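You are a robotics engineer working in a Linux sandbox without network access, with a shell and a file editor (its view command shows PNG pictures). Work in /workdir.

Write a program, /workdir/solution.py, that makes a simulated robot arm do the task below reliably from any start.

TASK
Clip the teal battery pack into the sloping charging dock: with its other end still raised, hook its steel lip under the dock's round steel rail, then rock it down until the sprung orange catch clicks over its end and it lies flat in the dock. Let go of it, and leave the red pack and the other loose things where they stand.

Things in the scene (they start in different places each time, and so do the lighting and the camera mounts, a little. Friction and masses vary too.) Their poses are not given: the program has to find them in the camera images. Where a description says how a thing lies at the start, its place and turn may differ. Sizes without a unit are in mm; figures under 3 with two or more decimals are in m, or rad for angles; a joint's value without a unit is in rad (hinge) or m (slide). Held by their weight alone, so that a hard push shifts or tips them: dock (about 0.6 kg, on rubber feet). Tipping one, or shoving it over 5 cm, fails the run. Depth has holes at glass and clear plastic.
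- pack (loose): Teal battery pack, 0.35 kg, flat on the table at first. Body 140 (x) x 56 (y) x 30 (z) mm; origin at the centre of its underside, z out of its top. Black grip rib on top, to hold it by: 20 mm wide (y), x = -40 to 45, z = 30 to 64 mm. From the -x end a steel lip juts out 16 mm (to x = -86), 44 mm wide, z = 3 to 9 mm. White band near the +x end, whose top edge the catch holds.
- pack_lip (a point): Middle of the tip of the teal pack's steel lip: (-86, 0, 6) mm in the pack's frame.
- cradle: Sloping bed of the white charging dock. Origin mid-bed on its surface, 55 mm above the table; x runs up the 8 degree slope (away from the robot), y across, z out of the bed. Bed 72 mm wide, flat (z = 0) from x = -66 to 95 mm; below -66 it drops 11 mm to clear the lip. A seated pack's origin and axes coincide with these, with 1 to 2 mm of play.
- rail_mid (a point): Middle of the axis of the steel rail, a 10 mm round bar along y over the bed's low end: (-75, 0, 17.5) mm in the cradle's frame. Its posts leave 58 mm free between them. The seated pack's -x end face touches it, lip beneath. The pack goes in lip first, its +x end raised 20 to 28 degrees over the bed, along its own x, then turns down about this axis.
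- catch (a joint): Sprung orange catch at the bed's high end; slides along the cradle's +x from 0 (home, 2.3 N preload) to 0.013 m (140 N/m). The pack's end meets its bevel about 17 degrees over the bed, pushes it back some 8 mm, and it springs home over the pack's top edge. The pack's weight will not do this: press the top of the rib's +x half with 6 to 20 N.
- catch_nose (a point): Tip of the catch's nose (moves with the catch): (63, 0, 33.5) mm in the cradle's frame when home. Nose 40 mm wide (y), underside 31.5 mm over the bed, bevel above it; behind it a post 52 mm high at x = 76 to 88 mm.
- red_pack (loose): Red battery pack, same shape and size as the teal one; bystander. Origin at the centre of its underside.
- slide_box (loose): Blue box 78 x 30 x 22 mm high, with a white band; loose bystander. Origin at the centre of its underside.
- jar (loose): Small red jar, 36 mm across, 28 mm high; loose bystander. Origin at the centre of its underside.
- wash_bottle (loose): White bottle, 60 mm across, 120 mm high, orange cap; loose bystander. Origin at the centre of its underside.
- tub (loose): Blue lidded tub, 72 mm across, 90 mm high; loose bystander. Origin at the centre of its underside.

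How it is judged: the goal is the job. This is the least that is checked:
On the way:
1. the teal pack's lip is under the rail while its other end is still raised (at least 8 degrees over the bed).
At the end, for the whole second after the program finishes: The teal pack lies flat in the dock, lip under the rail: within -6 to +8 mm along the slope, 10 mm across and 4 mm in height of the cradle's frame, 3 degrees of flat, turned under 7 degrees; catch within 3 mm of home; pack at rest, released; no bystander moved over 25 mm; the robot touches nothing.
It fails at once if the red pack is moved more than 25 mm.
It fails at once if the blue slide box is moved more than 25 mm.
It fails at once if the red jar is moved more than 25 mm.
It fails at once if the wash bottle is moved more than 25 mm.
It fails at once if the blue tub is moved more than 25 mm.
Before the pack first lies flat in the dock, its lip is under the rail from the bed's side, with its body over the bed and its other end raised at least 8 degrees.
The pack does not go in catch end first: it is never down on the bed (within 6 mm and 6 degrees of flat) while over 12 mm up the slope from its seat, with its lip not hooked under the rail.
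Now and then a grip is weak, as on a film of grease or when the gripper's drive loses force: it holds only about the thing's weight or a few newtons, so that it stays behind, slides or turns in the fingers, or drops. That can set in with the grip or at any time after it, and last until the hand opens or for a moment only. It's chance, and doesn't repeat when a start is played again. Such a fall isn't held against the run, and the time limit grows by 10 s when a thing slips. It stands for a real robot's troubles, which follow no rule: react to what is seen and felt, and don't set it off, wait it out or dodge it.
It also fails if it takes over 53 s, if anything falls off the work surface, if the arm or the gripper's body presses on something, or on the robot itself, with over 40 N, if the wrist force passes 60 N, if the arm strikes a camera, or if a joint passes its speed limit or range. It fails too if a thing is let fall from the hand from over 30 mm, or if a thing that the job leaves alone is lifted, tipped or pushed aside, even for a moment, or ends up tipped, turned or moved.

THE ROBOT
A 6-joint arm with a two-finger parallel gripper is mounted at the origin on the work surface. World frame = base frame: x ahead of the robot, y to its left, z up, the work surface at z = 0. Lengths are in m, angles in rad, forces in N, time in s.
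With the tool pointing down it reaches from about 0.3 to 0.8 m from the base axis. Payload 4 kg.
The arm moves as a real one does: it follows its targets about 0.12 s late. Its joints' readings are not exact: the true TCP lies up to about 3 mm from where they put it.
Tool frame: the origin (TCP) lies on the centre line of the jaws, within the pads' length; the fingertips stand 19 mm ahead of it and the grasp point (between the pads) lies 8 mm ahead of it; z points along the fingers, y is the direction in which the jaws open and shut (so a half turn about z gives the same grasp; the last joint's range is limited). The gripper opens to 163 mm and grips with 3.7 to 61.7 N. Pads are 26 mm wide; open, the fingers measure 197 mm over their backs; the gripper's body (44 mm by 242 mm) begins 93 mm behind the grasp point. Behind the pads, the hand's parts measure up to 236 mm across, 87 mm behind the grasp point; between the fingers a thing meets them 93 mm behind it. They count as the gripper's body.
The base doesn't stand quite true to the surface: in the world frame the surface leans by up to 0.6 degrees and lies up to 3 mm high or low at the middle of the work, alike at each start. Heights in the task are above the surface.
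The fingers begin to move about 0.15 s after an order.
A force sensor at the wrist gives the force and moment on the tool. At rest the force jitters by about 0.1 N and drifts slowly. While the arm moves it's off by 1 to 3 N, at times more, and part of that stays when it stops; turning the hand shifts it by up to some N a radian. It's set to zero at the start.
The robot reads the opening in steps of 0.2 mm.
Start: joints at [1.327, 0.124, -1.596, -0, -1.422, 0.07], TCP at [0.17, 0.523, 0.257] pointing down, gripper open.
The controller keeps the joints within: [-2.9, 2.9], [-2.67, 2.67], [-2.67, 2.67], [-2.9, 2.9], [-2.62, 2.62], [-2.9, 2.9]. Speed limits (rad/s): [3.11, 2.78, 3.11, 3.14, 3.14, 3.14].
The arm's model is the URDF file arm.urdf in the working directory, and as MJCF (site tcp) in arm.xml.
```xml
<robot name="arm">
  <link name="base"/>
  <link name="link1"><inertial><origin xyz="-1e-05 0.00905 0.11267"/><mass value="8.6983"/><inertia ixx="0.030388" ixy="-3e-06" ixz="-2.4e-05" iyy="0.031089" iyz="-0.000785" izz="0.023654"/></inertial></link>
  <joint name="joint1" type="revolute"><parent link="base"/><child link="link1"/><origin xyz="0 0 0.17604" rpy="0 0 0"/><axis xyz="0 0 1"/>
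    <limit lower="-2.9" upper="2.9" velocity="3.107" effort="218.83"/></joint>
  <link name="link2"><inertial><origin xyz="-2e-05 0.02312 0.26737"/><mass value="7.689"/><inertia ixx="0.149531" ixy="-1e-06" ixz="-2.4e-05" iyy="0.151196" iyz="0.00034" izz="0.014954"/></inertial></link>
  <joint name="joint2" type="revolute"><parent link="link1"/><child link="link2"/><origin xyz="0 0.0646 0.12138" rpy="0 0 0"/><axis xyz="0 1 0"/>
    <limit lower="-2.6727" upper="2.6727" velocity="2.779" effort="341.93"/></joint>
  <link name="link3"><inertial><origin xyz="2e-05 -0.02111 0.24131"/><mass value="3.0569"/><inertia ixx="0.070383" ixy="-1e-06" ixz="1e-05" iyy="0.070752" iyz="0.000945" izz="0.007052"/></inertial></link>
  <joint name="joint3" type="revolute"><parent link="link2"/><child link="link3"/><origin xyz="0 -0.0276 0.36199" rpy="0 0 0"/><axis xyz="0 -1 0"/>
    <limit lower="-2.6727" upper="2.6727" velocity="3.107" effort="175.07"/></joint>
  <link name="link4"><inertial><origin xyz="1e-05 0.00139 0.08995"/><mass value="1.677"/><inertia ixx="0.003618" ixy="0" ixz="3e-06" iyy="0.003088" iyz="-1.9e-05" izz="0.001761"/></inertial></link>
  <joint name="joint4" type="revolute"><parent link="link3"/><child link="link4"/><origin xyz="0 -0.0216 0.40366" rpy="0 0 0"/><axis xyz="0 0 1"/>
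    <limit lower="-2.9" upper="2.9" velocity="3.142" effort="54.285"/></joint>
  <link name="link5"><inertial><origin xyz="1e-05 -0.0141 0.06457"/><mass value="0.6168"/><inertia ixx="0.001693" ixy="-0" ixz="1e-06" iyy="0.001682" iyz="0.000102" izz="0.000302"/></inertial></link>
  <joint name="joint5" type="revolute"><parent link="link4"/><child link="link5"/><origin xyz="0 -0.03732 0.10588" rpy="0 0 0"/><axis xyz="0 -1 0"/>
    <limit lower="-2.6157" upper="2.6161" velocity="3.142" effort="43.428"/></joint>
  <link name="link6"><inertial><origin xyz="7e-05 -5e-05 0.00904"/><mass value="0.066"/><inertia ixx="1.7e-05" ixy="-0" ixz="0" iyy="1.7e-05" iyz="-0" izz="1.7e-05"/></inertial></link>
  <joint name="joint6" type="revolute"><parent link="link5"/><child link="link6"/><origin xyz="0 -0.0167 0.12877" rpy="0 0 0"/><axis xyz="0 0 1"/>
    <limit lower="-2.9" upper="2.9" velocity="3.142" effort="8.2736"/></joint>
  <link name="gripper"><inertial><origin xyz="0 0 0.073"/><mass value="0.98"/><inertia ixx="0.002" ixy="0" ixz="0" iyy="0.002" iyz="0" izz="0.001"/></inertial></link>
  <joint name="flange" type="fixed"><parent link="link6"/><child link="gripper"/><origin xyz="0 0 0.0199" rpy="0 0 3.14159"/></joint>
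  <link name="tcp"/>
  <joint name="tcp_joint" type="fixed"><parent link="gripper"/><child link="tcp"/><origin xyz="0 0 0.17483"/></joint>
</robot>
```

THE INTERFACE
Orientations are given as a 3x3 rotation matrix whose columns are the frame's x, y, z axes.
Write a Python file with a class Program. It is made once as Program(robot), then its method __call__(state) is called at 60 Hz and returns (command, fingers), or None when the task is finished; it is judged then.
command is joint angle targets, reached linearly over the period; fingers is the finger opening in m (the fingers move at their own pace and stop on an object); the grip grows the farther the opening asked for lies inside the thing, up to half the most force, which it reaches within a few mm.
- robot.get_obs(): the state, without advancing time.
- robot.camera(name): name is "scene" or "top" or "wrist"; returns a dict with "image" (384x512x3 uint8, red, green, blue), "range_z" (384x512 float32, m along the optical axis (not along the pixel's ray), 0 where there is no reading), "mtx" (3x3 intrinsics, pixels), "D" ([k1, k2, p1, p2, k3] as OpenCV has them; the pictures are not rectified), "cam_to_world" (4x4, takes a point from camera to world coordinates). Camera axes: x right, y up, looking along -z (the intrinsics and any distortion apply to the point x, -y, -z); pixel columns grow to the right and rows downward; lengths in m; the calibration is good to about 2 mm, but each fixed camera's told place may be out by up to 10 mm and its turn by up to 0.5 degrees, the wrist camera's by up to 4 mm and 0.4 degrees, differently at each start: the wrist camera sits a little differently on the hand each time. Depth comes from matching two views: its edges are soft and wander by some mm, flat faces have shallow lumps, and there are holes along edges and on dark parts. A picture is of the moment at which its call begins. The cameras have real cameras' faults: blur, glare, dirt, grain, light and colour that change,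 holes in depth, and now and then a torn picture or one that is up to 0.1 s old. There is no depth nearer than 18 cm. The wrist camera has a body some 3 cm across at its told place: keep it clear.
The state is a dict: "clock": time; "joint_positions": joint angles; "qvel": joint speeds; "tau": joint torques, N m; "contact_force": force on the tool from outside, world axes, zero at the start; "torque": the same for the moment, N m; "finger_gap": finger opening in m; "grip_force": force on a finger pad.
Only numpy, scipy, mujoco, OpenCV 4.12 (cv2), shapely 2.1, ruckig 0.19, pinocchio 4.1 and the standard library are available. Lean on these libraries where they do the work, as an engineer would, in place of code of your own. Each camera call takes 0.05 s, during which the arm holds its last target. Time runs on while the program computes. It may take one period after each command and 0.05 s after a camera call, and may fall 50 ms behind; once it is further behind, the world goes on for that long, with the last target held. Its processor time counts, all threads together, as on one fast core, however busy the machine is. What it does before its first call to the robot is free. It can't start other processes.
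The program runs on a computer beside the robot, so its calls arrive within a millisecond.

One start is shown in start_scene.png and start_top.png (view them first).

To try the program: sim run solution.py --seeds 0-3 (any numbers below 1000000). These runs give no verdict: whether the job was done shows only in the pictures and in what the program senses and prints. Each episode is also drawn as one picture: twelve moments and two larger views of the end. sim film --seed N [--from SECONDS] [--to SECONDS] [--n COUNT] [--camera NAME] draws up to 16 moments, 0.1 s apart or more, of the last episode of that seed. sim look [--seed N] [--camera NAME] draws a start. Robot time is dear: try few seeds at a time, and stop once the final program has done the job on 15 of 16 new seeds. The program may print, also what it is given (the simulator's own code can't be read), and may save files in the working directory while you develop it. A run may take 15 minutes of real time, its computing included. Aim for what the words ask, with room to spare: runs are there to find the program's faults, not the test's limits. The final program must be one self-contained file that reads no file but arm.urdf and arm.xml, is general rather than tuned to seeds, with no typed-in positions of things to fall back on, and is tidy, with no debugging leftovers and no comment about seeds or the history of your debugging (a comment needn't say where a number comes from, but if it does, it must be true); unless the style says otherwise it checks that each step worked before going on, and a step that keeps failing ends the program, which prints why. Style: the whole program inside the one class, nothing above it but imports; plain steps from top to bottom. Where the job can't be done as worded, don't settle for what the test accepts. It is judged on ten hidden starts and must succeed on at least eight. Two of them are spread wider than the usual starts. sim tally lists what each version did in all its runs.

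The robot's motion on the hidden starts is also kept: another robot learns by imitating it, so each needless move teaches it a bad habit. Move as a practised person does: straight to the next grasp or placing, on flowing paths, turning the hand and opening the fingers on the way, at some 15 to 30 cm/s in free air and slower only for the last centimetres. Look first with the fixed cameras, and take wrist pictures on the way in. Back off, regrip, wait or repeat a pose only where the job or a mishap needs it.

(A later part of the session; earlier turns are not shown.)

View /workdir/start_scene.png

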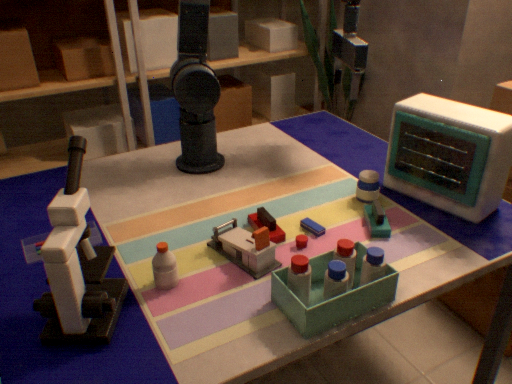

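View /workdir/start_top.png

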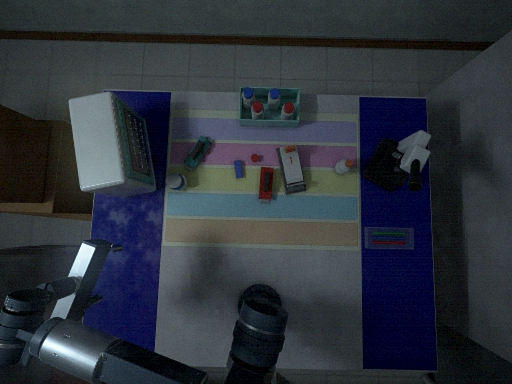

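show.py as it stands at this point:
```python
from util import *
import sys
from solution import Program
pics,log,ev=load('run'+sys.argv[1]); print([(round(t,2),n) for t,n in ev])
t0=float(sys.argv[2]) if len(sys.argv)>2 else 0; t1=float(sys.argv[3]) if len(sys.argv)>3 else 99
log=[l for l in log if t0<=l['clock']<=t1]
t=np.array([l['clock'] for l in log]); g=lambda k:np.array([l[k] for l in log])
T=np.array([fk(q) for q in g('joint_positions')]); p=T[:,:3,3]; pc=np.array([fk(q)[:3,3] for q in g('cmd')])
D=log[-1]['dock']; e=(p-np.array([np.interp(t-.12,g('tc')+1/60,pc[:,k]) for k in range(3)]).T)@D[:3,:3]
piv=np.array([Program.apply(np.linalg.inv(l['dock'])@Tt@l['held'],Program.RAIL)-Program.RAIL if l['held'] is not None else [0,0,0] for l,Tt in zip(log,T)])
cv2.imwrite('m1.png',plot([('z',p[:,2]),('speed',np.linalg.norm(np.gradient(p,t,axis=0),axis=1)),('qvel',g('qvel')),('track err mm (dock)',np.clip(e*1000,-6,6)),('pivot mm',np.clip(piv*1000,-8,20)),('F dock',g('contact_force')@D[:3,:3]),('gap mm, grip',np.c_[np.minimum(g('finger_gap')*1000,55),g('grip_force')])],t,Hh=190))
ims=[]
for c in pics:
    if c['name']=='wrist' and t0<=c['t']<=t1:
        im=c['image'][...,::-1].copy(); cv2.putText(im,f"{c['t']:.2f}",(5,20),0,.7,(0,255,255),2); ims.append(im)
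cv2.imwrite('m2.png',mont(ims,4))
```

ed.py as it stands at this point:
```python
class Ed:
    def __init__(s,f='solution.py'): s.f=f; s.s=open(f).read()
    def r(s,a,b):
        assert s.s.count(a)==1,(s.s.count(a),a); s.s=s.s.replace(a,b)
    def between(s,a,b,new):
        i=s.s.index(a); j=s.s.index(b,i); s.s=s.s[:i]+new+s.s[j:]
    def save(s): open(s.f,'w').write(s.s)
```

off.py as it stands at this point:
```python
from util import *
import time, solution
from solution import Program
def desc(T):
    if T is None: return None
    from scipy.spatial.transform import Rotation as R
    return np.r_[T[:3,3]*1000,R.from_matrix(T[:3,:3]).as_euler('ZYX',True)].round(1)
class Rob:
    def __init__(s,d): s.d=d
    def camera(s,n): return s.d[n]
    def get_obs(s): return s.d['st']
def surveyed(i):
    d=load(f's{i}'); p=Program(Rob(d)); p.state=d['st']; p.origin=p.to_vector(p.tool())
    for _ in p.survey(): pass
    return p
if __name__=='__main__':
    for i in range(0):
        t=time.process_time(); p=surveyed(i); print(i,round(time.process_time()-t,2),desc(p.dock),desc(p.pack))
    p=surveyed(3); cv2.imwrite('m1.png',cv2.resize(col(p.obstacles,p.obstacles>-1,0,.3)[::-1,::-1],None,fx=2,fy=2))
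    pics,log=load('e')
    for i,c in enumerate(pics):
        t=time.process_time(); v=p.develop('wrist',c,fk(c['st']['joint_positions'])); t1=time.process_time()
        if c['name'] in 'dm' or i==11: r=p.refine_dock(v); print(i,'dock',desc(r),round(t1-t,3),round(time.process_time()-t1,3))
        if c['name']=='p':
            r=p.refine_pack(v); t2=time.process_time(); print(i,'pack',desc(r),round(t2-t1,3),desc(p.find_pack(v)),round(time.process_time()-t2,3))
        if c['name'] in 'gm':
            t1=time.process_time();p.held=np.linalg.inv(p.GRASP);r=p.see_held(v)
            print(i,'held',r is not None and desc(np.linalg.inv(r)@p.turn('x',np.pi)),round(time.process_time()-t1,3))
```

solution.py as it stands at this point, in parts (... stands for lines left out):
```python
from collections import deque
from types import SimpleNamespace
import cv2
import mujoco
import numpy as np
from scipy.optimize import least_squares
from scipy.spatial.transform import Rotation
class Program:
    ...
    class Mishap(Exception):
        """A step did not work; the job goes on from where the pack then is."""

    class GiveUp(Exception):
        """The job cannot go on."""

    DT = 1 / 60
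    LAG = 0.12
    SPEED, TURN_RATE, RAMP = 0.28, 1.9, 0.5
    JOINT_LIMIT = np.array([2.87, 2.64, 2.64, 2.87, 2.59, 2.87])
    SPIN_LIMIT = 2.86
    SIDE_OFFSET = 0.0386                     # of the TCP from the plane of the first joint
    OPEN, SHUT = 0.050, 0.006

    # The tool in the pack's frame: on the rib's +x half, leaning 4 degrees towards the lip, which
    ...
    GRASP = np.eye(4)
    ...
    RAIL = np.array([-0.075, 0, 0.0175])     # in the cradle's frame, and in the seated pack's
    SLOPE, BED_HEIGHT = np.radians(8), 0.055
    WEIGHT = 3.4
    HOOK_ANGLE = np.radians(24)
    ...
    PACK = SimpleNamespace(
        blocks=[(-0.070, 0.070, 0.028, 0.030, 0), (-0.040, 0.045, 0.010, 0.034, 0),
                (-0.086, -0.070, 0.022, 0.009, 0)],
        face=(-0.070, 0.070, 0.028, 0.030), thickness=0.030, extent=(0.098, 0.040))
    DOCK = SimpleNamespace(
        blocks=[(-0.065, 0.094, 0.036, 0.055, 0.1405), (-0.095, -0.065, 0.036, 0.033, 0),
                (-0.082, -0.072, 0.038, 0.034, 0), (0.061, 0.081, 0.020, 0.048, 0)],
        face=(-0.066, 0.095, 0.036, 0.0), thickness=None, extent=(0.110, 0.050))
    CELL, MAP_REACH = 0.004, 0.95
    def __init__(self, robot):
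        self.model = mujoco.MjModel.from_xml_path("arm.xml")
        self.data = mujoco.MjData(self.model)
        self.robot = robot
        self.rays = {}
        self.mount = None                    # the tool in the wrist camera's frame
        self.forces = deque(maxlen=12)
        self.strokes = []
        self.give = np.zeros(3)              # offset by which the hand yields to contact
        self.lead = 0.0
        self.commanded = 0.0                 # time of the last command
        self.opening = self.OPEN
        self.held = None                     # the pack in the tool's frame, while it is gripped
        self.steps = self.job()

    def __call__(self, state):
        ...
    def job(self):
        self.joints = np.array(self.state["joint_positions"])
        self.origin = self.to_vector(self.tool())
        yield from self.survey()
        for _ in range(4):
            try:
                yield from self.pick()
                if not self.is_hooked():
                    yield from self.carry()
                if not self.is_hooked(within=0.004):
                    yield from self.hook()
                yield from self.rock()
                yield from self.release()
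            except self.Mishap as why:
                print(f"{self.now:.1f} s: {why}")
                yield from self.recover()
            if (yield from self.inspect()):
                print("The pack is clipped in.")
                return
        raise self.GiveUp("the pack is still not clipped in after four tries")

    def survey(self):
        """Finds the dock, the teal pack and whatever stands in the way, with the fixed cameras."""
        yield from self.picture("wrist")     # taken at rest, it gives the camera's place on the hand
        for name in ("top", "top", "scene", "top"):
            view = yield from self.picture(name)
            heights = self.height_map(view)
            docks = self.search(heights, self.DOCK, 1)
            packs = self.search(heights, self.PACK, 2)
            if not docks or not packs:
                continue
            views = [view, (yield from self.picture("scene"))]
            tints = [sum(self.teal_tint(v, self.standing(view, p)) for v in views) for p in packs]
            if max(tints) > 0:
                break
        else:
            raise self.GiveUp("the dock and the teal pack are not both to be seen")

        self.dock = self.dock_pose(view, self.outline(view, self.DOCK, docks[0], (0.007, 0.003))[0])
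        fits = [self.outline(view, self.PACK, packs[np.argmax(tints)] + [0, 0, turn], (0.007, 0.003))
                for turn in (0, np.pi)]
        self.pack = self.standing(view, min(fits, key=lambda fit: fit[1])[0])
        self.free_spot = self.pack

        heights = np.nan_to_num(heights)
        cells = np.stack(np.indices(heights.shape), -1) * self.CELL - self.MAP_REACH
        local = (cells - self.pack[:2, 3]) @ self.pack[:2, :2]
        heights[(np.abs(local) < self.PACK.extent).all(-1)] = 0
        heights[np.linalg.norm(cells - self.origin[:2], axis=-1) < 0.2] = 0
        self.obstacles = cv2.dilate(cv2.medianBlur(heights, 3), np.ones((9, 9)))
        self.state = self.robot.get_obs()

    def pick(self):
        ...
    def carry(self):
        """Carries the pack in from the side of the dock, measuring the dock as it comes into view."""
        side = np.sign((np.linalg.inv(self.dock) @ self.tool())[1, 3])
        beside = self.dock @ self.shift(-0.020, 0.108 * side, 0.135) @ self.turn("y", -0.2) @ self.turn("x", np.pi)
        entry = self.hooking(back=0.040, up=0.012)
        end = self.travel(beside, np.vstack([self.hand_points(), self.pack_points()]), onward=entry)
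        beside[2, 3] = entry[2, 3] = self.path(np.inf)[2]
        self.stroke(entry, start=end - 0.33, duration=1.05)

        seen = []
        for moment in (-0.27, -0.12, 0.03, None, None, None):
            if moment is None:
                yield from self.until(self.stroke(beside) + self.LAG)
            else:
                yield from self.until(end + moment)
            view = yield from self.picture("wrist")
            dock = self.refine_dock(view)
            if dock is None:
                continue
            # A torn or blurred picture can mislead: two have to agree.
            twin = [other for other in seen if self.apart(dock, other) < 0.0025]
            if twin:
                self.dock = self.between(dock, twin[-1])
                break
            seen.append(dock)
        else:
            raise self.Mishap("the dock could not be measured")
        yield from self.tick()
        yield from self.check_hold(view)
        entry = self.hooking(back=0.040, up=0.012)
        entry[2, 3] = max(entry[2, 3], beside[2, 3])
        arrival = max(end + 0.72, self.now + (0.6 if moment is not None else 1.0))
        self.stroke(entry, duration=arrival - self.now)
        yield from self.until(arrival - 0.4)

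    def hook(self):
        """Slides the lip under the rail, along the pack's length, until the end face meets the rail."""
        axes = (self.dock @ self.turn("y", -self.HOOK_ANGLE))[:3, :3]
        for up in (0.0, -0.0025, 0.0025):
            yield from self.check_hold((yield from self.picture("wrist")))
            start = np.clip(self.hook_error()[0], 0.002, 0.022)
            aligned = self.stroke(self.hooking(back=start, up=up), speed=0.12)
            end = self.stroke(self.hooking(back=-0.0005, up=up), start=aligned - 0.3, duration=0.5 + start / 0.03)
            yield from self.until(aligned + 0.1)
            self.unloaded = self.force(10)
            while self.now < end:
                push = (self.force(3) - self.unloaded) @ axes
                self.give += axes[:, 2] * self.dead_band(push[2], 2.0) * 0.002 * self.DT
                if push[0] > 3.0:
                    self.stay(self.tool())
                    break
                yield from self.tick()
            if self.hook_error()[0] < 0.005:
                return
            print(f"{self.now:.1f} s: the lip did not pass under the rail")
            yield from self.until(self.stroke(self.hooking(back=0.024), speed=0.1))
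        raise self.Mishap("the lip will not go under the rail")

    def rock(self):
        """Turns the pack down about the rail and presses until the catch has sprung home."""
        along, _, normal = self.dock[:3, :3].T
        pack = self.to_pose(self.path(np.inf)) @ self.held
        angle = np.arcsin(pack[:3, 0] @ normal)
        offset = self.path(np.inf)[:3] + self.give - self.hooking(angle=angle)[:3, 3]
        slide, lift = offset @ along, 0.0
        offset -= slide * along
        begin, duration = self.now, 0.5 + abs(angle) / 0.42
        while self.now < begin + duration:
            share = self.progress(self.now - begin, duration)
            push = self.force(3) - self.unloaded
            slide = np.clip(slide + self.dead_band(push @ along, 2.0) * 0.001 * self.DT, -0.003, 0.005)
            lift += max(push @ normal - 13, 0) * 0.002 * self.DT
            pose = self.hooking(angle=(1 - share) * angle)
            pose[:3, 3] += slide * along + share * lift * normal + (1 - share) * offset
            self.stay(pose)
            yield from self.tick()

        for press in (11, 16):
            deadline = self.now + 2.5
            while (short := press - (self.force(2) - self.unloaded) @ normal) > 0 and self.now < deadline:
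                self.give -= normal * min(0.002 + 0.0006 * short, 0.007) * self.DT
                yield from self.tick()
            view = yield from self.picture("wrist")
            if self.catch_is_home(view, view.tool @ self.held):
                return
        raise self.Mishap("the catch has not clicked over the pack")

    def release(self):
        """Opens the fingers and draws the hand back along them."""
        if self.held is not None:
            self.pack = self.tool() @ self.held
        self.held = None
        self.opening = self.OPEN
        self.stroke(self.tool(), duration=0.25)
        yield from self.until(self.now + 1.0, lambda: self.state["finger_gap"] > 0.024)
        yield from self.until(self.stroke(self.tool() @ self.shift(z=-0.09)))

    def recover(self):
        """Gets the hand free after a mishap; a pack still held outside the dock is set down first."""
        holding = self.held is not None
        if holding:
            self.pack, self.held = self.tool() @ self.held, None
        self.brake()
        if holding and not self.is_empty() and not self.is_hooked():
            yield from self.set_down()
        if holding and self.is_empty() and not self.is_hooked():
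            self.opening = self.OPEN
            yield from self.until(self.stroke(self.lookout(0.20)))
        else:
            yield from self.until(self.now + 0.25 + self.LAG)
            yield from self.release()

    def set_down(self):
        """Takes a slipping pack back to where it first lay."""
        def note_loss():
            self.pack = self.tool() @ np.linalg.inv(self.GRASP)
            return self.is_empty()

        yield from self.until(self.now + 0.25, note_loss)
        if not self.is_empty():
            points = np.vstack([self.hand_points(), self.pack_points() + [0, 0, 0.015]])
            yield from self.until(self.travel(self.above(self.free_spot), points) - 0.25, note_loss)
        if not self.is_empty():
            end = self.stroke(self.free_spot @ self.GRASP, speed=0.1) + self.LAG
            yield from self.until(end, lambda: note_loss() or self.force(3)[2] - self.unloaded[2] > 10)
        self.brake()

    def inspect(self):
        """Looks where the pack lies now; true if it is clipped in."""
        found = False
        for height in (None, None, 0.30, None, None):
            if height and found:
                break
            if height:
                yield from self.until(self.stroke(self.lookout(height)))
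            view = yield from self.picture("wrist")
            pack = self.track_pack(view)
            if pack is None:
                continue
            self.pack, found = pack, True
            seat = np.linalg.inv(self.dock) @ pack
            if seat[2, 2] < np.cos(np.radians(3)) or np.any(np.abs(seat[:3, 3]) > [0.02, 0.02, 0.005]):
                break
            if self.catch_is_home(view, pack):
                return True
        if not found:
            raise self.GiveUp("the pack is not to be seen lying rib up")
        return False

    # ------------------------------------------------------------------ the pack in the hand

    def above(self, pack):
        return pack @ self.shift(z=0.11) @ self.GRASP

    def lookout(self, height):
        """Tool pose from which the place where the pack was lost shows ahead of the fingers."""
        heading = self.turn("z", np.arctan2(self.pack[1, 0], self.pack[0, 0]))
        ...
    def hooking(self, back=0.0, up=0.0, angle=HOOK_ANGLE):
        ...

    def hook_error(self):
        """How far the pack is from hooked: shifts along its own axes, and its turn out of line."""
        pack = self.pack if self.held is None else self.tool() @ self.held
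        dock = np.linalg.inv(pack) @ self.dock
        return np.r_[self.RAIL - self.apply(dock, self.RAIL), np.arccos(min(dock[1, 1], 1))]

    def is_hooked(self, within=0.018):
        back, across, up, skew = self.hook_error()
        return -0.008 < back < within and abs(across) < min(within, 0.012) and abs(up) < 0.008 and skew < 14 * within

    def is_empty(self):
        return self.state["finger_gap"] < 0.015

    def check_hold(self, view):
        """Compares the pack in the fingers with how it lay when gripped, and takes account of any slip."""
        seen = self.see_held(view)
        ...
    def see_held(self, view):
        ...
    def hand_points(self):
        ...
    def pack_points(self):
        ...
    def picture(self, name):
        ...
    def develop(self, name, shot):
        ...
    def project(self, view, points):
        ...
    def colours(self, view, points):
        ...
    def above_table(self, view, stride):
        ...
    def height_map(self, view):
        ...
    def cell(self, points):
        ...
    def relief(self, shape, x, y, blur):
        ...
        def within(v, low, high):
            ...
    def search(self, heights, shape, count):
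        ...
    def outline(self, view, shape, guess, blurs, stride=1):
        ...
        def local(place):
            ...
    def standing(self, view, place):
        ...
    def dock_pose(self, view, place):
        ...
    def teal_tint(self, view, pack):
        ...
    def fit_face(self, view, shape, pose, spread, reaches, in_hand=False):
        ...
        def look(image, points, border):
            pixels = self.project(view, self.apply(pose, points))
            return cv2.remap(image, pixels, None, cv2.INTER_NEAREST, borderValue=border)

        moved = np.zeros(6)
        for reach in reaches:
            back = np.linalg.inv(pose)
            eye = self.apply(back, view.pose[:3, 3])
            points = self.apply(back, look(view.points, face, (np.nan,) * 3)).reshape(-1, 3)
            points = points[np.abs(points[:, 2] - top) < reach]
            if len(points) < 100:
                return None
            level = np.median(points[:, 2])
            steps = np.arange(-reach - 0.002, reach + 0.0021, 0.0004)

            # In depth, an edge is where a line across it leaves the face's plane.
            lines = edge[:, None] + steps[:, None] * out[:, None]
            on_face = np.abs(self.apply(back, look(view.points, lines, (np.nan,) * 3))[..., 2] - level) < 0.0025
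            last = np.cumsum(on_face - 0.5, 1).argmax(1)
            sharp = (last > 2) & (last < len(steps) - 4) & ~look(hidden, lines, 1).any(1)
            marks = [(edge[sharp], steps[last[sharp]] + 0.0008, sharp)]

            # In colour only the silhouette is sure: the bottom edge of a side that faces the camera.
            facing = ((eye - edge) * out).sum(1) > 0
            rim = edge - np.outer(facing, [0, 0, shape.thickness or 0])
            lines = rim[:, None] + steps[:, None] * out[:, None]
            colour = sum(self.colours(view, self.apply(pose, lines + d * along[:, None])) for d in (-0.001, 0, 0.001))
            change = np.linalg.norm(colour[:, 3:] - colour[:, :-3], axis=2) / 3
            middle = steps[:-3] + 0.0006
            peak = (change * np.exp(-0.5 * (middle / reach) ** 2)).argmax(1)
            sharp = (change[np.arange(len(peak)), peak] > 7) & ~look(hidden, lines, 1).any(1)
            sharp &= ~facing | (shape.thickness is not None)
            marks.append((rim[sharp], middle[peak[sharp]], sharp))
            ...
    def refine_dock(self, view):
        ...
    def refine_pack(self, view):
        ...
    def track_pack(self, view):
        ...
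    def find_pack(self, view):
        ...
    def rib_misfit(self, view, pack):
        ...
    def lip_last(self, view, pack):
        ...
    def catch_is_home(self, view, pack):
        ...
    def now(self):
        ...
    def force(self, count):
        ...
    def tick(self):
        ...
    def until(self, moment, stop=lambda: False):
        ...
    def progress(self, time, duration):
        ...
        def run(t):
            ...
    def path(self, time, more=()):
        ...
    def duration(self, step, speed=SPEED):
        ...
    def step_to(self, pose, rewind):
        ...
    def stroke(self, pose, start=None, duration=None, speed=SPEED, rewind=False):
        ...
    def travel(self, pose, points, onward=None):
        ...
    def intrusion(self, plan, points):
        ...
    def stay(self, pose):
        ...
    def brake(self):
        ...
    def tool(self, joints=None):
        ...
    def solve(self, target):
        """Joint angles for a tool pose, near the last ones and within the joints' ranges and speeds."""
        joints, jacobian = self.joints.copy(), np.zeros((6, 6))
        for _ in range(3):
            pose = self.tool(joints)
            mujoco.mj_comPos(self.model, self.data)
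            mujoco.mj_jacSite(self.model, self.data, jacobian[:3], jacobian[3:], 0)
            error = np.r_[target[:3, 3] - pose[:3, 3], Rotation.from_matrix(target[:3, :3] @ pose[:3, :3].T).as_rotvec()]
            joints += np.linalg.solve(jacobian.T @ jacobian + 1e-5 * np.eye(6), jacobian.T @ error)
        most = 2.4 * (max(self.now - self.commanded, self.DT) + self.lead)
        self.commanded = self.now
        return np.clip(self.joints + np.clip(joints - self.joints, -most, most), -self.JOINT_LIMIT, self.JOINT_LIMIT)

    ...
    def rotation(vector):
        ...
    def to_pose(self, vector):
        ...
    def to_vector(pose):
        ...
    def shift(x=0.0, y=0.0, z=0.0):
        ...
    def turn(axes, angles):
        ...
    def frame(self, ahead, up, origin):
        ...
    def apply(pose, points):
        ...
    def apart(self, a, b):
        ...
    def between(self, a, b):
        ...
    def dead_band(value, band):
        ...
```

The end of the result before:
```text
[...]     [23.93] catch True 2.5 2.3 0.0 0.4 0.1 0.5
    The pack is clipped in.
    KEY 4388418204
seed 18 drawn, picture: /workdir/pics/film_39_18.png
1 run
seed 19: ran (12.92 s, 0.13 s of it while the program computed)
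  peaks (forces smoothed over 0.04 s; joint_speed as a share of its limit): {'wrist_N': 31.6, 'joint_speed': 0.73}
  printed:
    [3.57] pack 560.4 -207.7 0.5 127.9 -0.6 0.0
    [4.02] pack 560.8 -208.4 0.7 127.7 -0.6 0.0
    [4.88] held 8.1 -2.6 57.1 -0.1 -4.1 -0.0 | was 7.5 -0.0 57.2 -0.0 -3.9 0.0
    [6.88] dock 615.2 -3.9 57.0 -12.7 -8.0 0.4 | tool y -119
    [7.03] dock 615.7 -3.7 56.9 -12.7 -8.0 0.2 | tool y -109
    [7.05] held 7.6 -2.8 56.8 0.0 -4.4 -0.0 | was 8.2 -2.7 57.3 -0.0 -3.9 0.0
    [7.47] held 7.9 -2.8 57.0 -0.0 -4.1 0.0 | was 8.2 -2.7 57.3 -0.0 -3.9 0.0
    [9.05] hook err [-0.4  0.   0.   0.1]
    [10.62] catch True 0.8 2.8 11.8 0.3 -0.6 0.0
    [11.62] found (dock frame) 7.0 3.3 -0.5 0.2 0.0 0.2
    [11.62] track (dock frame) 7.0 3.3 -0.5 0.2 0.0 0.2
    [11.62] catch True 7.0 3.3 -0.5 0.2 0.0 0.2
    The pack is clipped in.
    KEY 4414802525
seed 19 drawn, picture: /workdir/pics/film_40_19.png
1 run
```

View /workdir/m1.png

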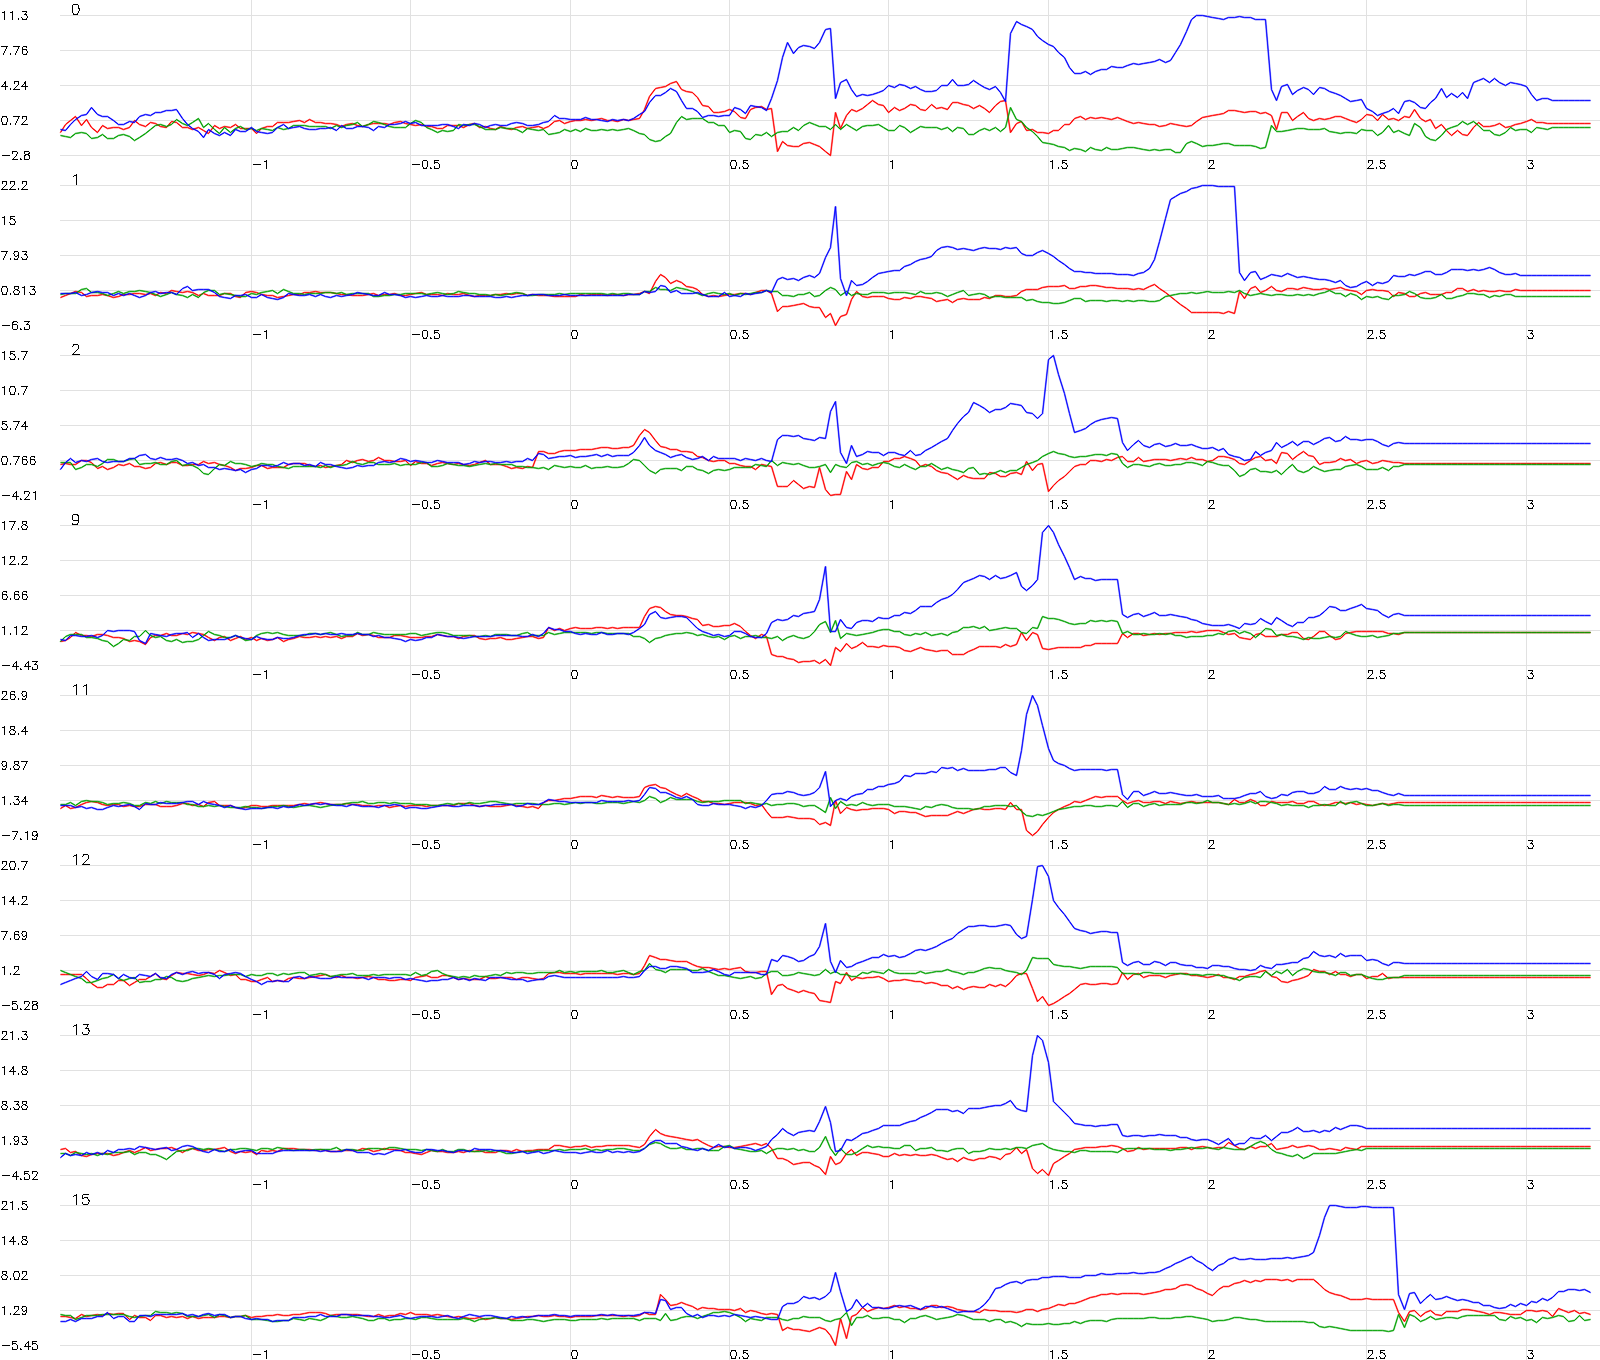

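```bash
cd /workdir; python3 show.py 18 7.3 14; cp m1.png a1.png; cp m2.png a2.png; python3 show.py 17 9 14; cp m2.png b2.png
```

View /workdir/a1.png

View /workdir/a2.png

View /workdir/b2.png

```text
[(0.32, 'pick'), (4.73, 'carry'), (7.58, 'hook'), (8.6, 'recover'), (12.92, 'release'), (13.83, 'inspect'), (13.9, 'pick'), (15.45, 'carry'), (18.27, 'hook'), (19.97, 'rock'), (22.93, 'release'), (23.87, 'inspect')]
[(0.35, 'pick'), (5.17, 'carry'), (7.83, 'hook'), (9.47, 'rock'), (12.98, 'release'), (13.92, 'inspect')]
```

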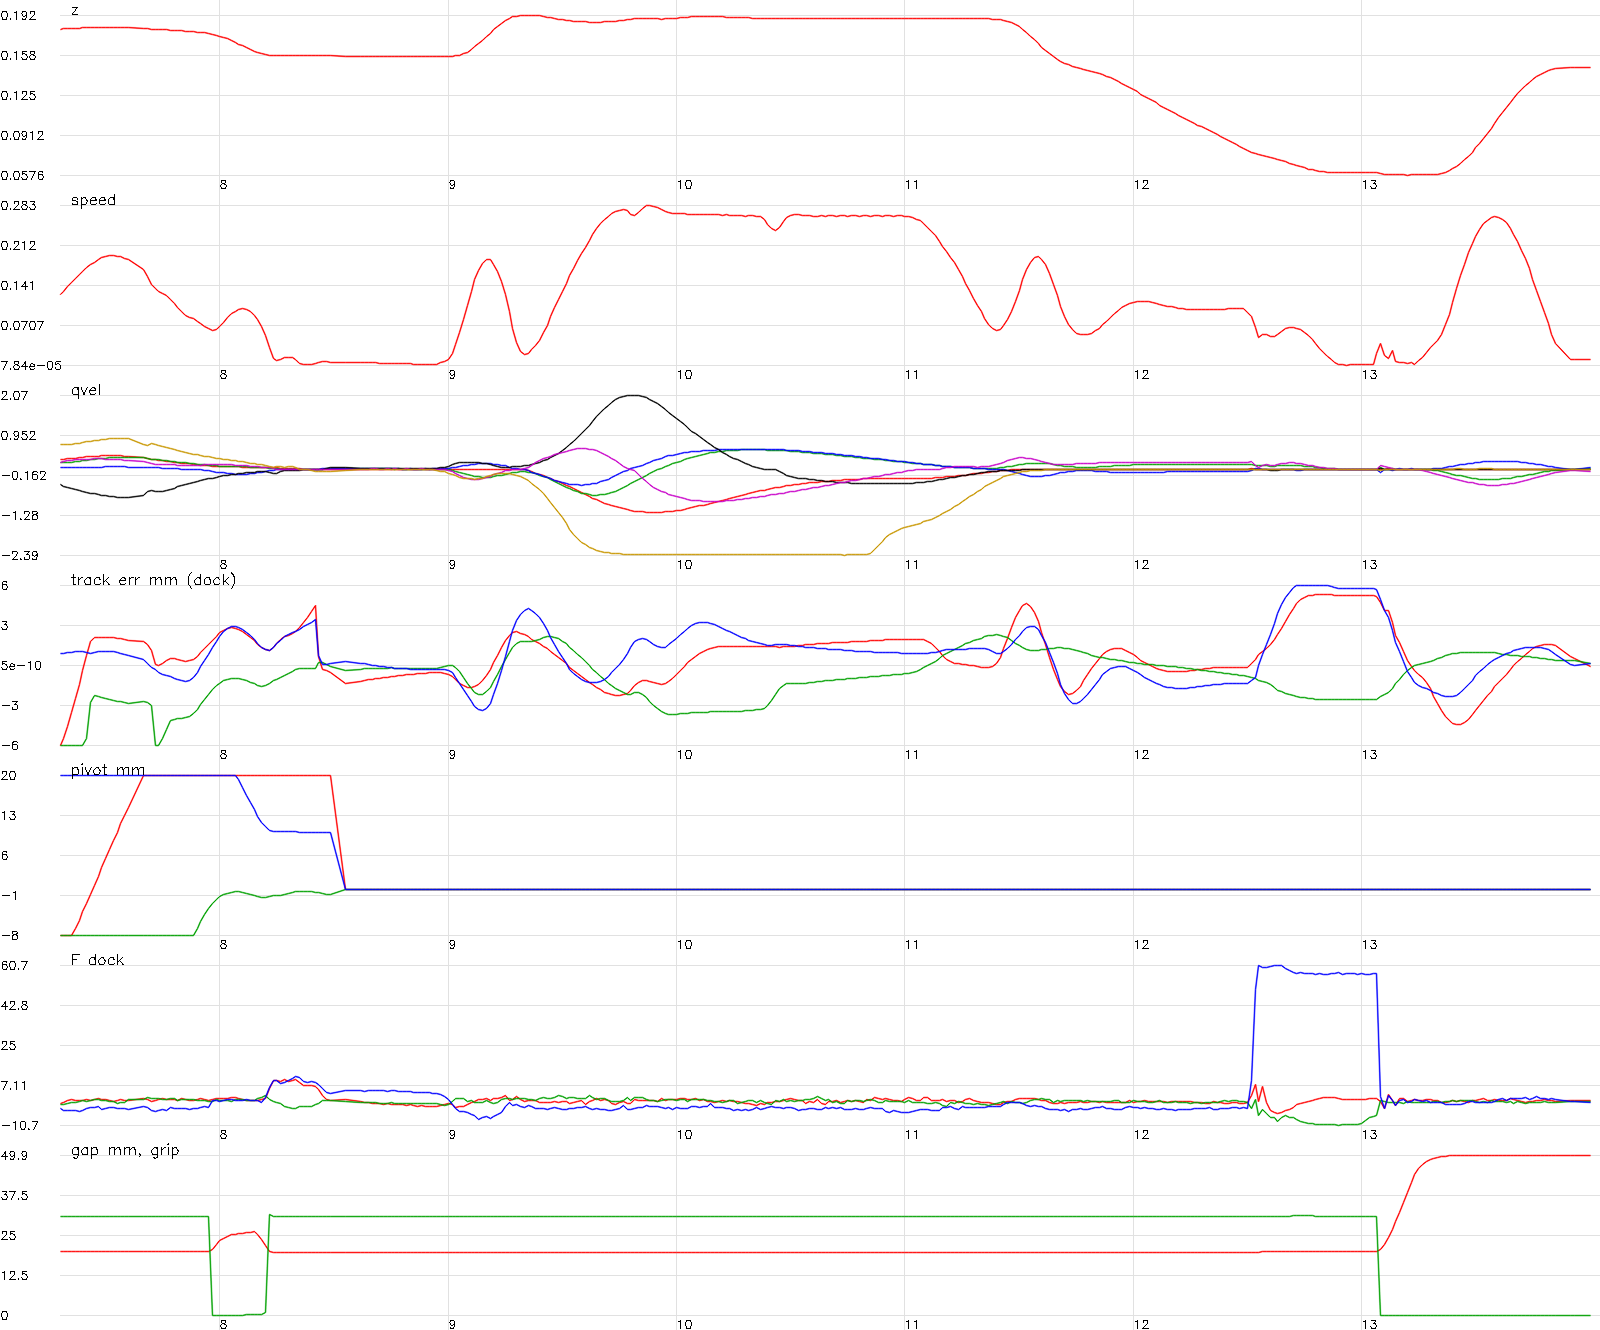

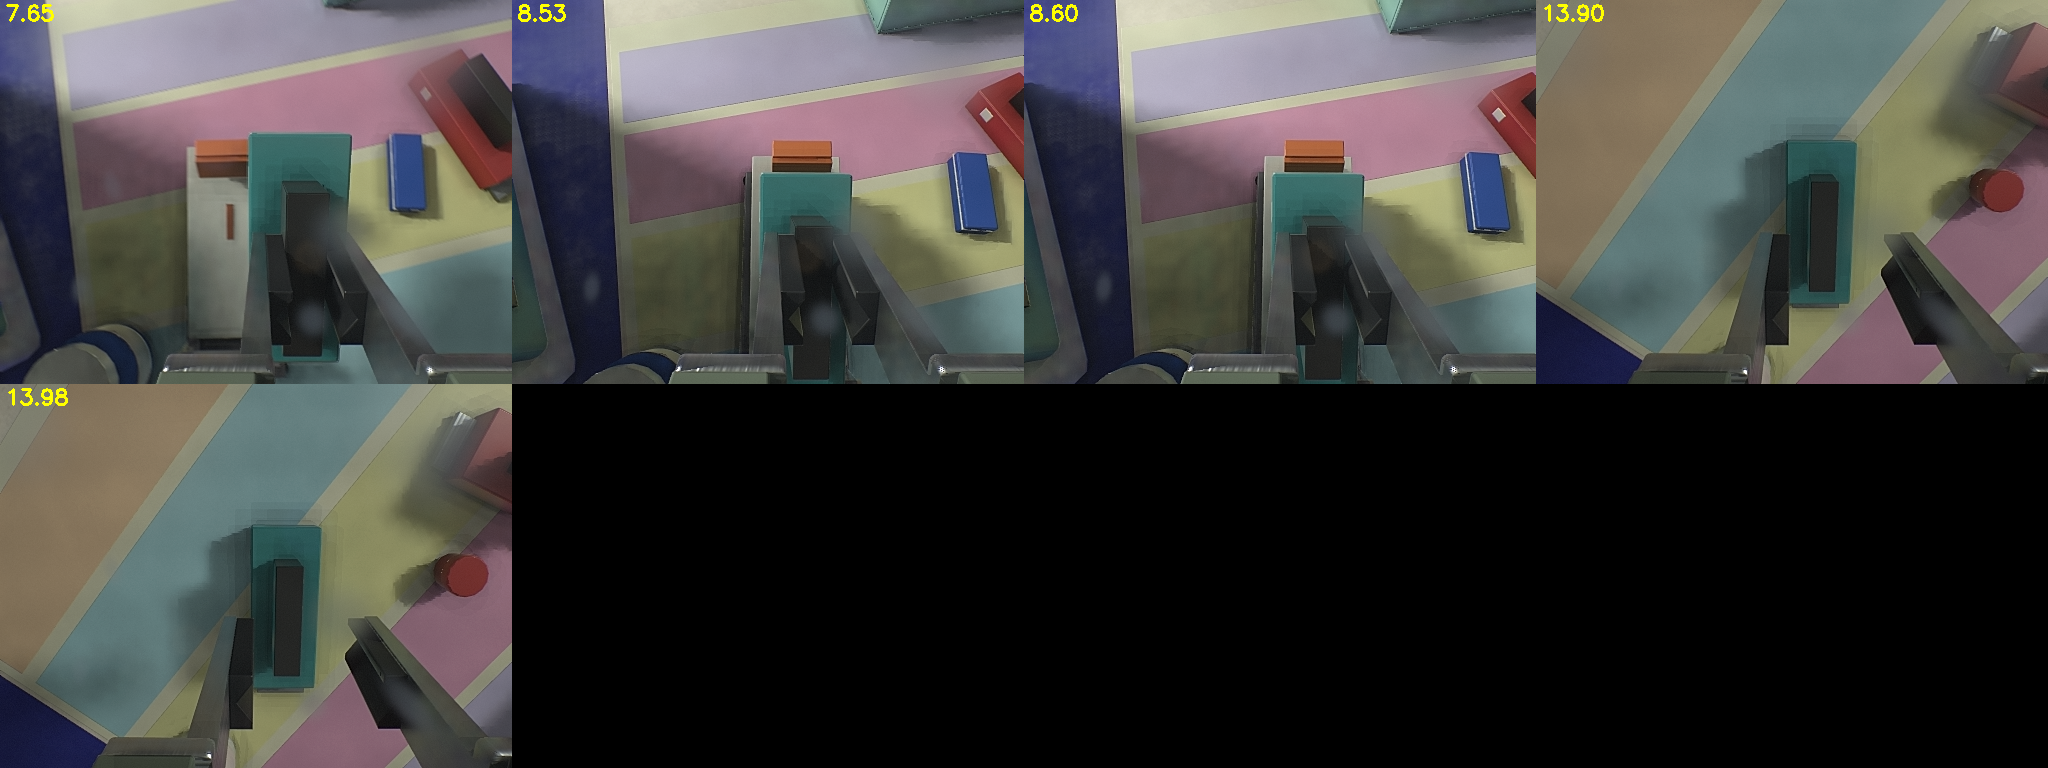

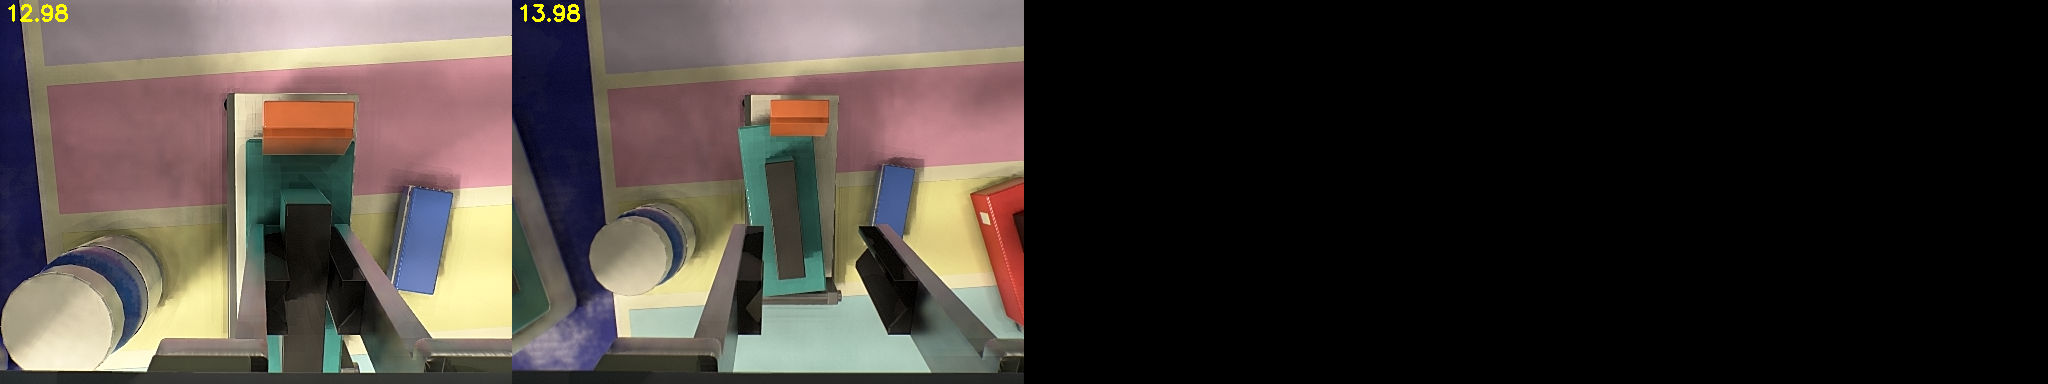

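```bash
cd /workdir; python3 - <<'E'
from ed import Ed
e=Ed()
e.r('''                if not self.is_hooked():
                    yield from self.carry()
                if not self.is_hooked(within=0.004):
                    yield from self.hook()
''','''                if self.is_hooked():
                    yield from self.line_up()
                else:
                    yield from self.carry()
                    yield from self.hook()
''')
e.r("0.28, 1.9, 0.5","0.28, 1.75, 0.5"); e.r("most = 2.4 *","most = 2.6 *")
e.r('''        self.free_spot = self.pack
''','')
e.r('''        self.stroke(entry, start=end - 0.33, duration=1.05)

''','''        self.stroke(entry, start=end - 0.33, duration=1.05)
        while self.now < end - 0.65:
            yield from self.until(self.now + 0.2)
            yield from self.check_hold((yield from self.picture("wrist")))

''')
e.between("    def hook(self):","    def inspect",'''    def hook(self):
        """Slides the lip under the rail, along the pack's length, until the end face meets the rail."""
        axes = (self.dock @ self.turn("y", -self.HOOK_ANGLE))[:3, :3]
        for up in (0.0, -0.0025, 0.0025):
            yield from self.check_hold((yield from self.picture("wrist")))
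            aligned = self.stroke(self.hooking(back=0.022, up=up), speed=0.1)
            end = self.stroke(self.hooking(up=up), start=aligned - 0.3, duration=1.2)
            yield from self.until(aligned + 0.1, lambda: np.linalg.norm(self.load()) > 6)
            if np.linalg.norm(self.load()) < 3:
                self.unloaded = self.force(10)
            while self.now < end:
                push = self.load() @ axes
                self.give += axes[:, 2] * self.dead_band(push[2], 2.0) * 0.002 * self.DT
                if push[0] > 3 or np.linalg.norm(push) > 6:
                    self.stay(self.tool())
                    break
                yield from self.tick()
            if self.hook_error()[0] < 0.005:
                yield from self.check_hold((yield from self.picture("wrist")))
                if self.is_hooked():
                    return
            print(f"{self.now:.1f} s: the lip did not pass under the rail")
            yield from self.until(self.stroke(self.hooking(back=0.024), speed=0.1))
        raise self.Mishap("the lip will not go under the rail")

    def line_up(self):
        """Squares a pack that was gripped lying in the dock, and slides it up to the rail."""
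        end = self.stroke(self.hooking(angle=self.tilt()), speed=0.012)
        yield from self.until(end, lambda: np.linalg.norm(self.load()) > 12)
        if self.now < end:
            self.stay(self.tool())

    def rock(self):
        """Turns the pack down about the rail and presses until the catch has sprung home."""
        along, _, normal = self.dock[:3, :3].T
        angle = self.tilt()
        offset = self.path(np.inf)[:3] + self.give - self.hooking(angle=angle)[:3, 3]
        slide = 0.0
        begin, duration = self.now, 0.5 + abs(angle) / 0.42
        while self.now < begin + duration:
            if self.load() @ normal > 18:
                self.stay(self.tool())
                raise self.Mishap("the pack will not turn down")
            share = self.progress(self.now - begin, duration)
            slide = np.clip(slide + self.dead_band(self.load() @ along, 2.0) * 0.001 * self.DT, -0.003, 0.003)
            # The turn ends just clear of the bed, catch end lowest, so that the press bears on that end.
            pose = self.hooking(angle=(1 - share) * angle - share * 0.005)
            pose[:3, 3] += slide * along + min(2 * share, 1) * 0.0014 * normal + (1 - share) * offset
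            self.stay(pose)
            yield from self.tick()

        for press in (8, 14):
            while self.load() @ normal < press and self.give @ normal > -0.016:
                # More than a few millimetres means the pads are sliding down the rib.
                self.give -= normal * (0.004 if self.give @ normal > -0.004 else 0.008) * self.DT
                yield from self.tick()
            view = yield from self.picture("wrist")
            if self.catch_is_home(view, view.tool @ self.held):
                return
        raise self.Mishap("the catch has not clicked over the pack")

    def release(self):
        """Eases off, so that the fingertips cannot drag the pack, opens and draws the hand back."""
        if self.held is not None:
            self.pack = self.tool() @ self.held
        self.held = None
        self.stroke(self.tool() @ self.shift(z=-0.0015), duration=0.1)
        yield from self.until(self.now + 0.4, lambda: self.load()[2] < self.WEIGHT + 1.5)
        self.opening = self.OPEN
        yield from self.until(self.now + 1.0, lambda: self.state["finger_gap"] > 0.022)
        yield from self.until(self.stroke(self.tool() @ self.shift(z=-0.09)))

    # ------------------------------------------------------------------ mishaps and the last look

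    def recover(self):
        """Gets the hand free after a mishap; a pack that is still held is set down first."""
        self.brake()
        if self.held is None:
            yield from self.until(self.now + 0.25)
            yield from self.release()
            return
        try:
            back, across, up, _ = self.hook_error()
            if self.is_empty() or not (back < 0.035 and abs(across) < 0.012 and abs(up) < 0.02):
                yield from self.until(self.now + 0.2)
                spot = self.free_spot()
                points = np.vstack([self.hand_points(), self.pack_points() + [0, 0, 0.02]])
                yield from self.until(self.travel(self.above(spot), points) - 0.3)
                yield from self.until(self.stroke(spot @ self.shift(z=0.035) @ self.GRASP, speed=0.2))
                yield from self.lower(0.042, 12)
            else:
                yield from self.lower(0.015, 4)
            yield from self.release()
        except self.Mishap:
            self.pack, self.held = self.tool() @ self.held, None
            self.opening = self.OPEN
            self.brake()
            yield from self.until(self.stroke(self.lookout(0.20)))

    def lower(self, distance, force):
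        """Lowers the pack slowly until something bears it."""
        end = self.stroke(self.shift(z=-distance) @ self.to_pose(self.path(np.inf)), speed=0.02)
        yield from self.until(end, lambda: self.load()[2] > force)
        self.stay(self.tool())

    def free_spot(self):
        """The nearest place on the table with room for the pack and the hand, at the hand's present spin."""
        def room(height):
            return cv2.distanceTransform((self.obstacles < height).astype(np.uint8), cv2.DIST_L2, 3) * self.CELL

        here = self.path(np.inf)
        cells = np.argwhere((room(0.014) > 0.095) & (room(0.11) > 0.13)) * self.CELL - self.MAP_REACH
        cells = cells[np.abs(np.linalg.norm(cells, axis=1) - 0.53) < 0.17]
        x, y = cells[np.linalg.norm(cells - here[:2], axis=1).argmin()]
        return self.shift(x, y, self.dock[2, 3] - self.BED_HEIGHT) @ self.turn("z", here[3] + np.arctan2(y, x))

''')
e.between("            self.pack, found = pack, True","        if not found:",'''            self.pack, found = pack, True
            if np.linalg.norm(pack[:2, 3] - self.dock[:2, 3]) < 0.05:
                dock = self.fit_face(view, self.DOCK, self.dock, (0.01, 0.01, 0.002, 0.001, 0.001, 0.03),
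                                     (0.008, 0.004, 0.002))
                self.dock = self.dock if dock is None else dock
            seat = np.linalg.inv(self.dock) @ pack
            if (seat[2, 2] < np.cos(np.radians(2.5)) or seat[1, 1] < np.cos(np.radians(4.5))
                    or np.any(np.abs(seat[:3, 3]) > [0.0055, 0.007, 0.0035])):
                break
            if self.catch_is_home(view, pack):
                return True
''')
e.between("    def is_hooked(self","    def is_empty",'''    def is_hooked(self):
        back, across, up, skew = self.hook_error()
        return -0.008 < back < 0.018 and abs(across) < 0.012 and abs(up) < 0.008 and skew < 0.25

    def tilt(self):
        """The held pack's angle over the bed."""
        return np.arcsin((self.tool() @ self.held)[:3, 0] @ self.dock[:3, 2])

    def load(self):
        """The force on the held pack other than its weight."""
        return self.force(3) - self.unloaded

''')
e.r('''        self.steps = self.job()''','''        self.unloaded = np.zeros(3)          # the wrist's reading with the pack hanging free
        self.steps = self.job()''')
e.r('''            sharp &= ~facing | (shape.thickness is not None)
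''','''            if shape.thickness is None:
                sharp &= ~facing & on_face[:, :5].any(1)
''')
e.save()
E
cat > off3.py <<'E'
from off import *
import sys
for s in sys.argv[1:]:
    pics,log,ev=load(f'run{s}'); p=Program(None); c=pics[-1]; p.mount=np.eye(4); v=p.develop('wrist',c); out=[]
    for off in ((0,0,0),(.005,.003,.02),(-.005,-.003,-.02)):
        g=c['dock']@p.shift(*off[:2])@p.turn('z',off[2])
        d=p.fit_face(v,p.DOCK,g,(0.01, 0.01, 0.002, 0.001, 0.001, 0.03),(0.008, 0.004, 0.002))
        out.append(None if d is None else desc(np.linalg.inv(c['dock'])@d)[:4])
    print(s,*out)
E
python3 off3.py 0 1 2 7 8 9 10 11 12 13 15 16 17 18 19
```

```text
0 None None None
1 None None None
2 None None None
7 None None None
8 None None None
9 None None None
10 None None None
11 None None None
12 None None None
13 None None None
15 None None None
16 [-2.3 -0.   0.1  0. ] [-2.4 -0.1  0.2  0.1] [-2.2  0.1  0.1 -0.1]
17 [-3.4 -0.3  0.2 -0.2] None [-3.4 -0.2  0.2 -0.3]
18 None None None
19 None None None
```

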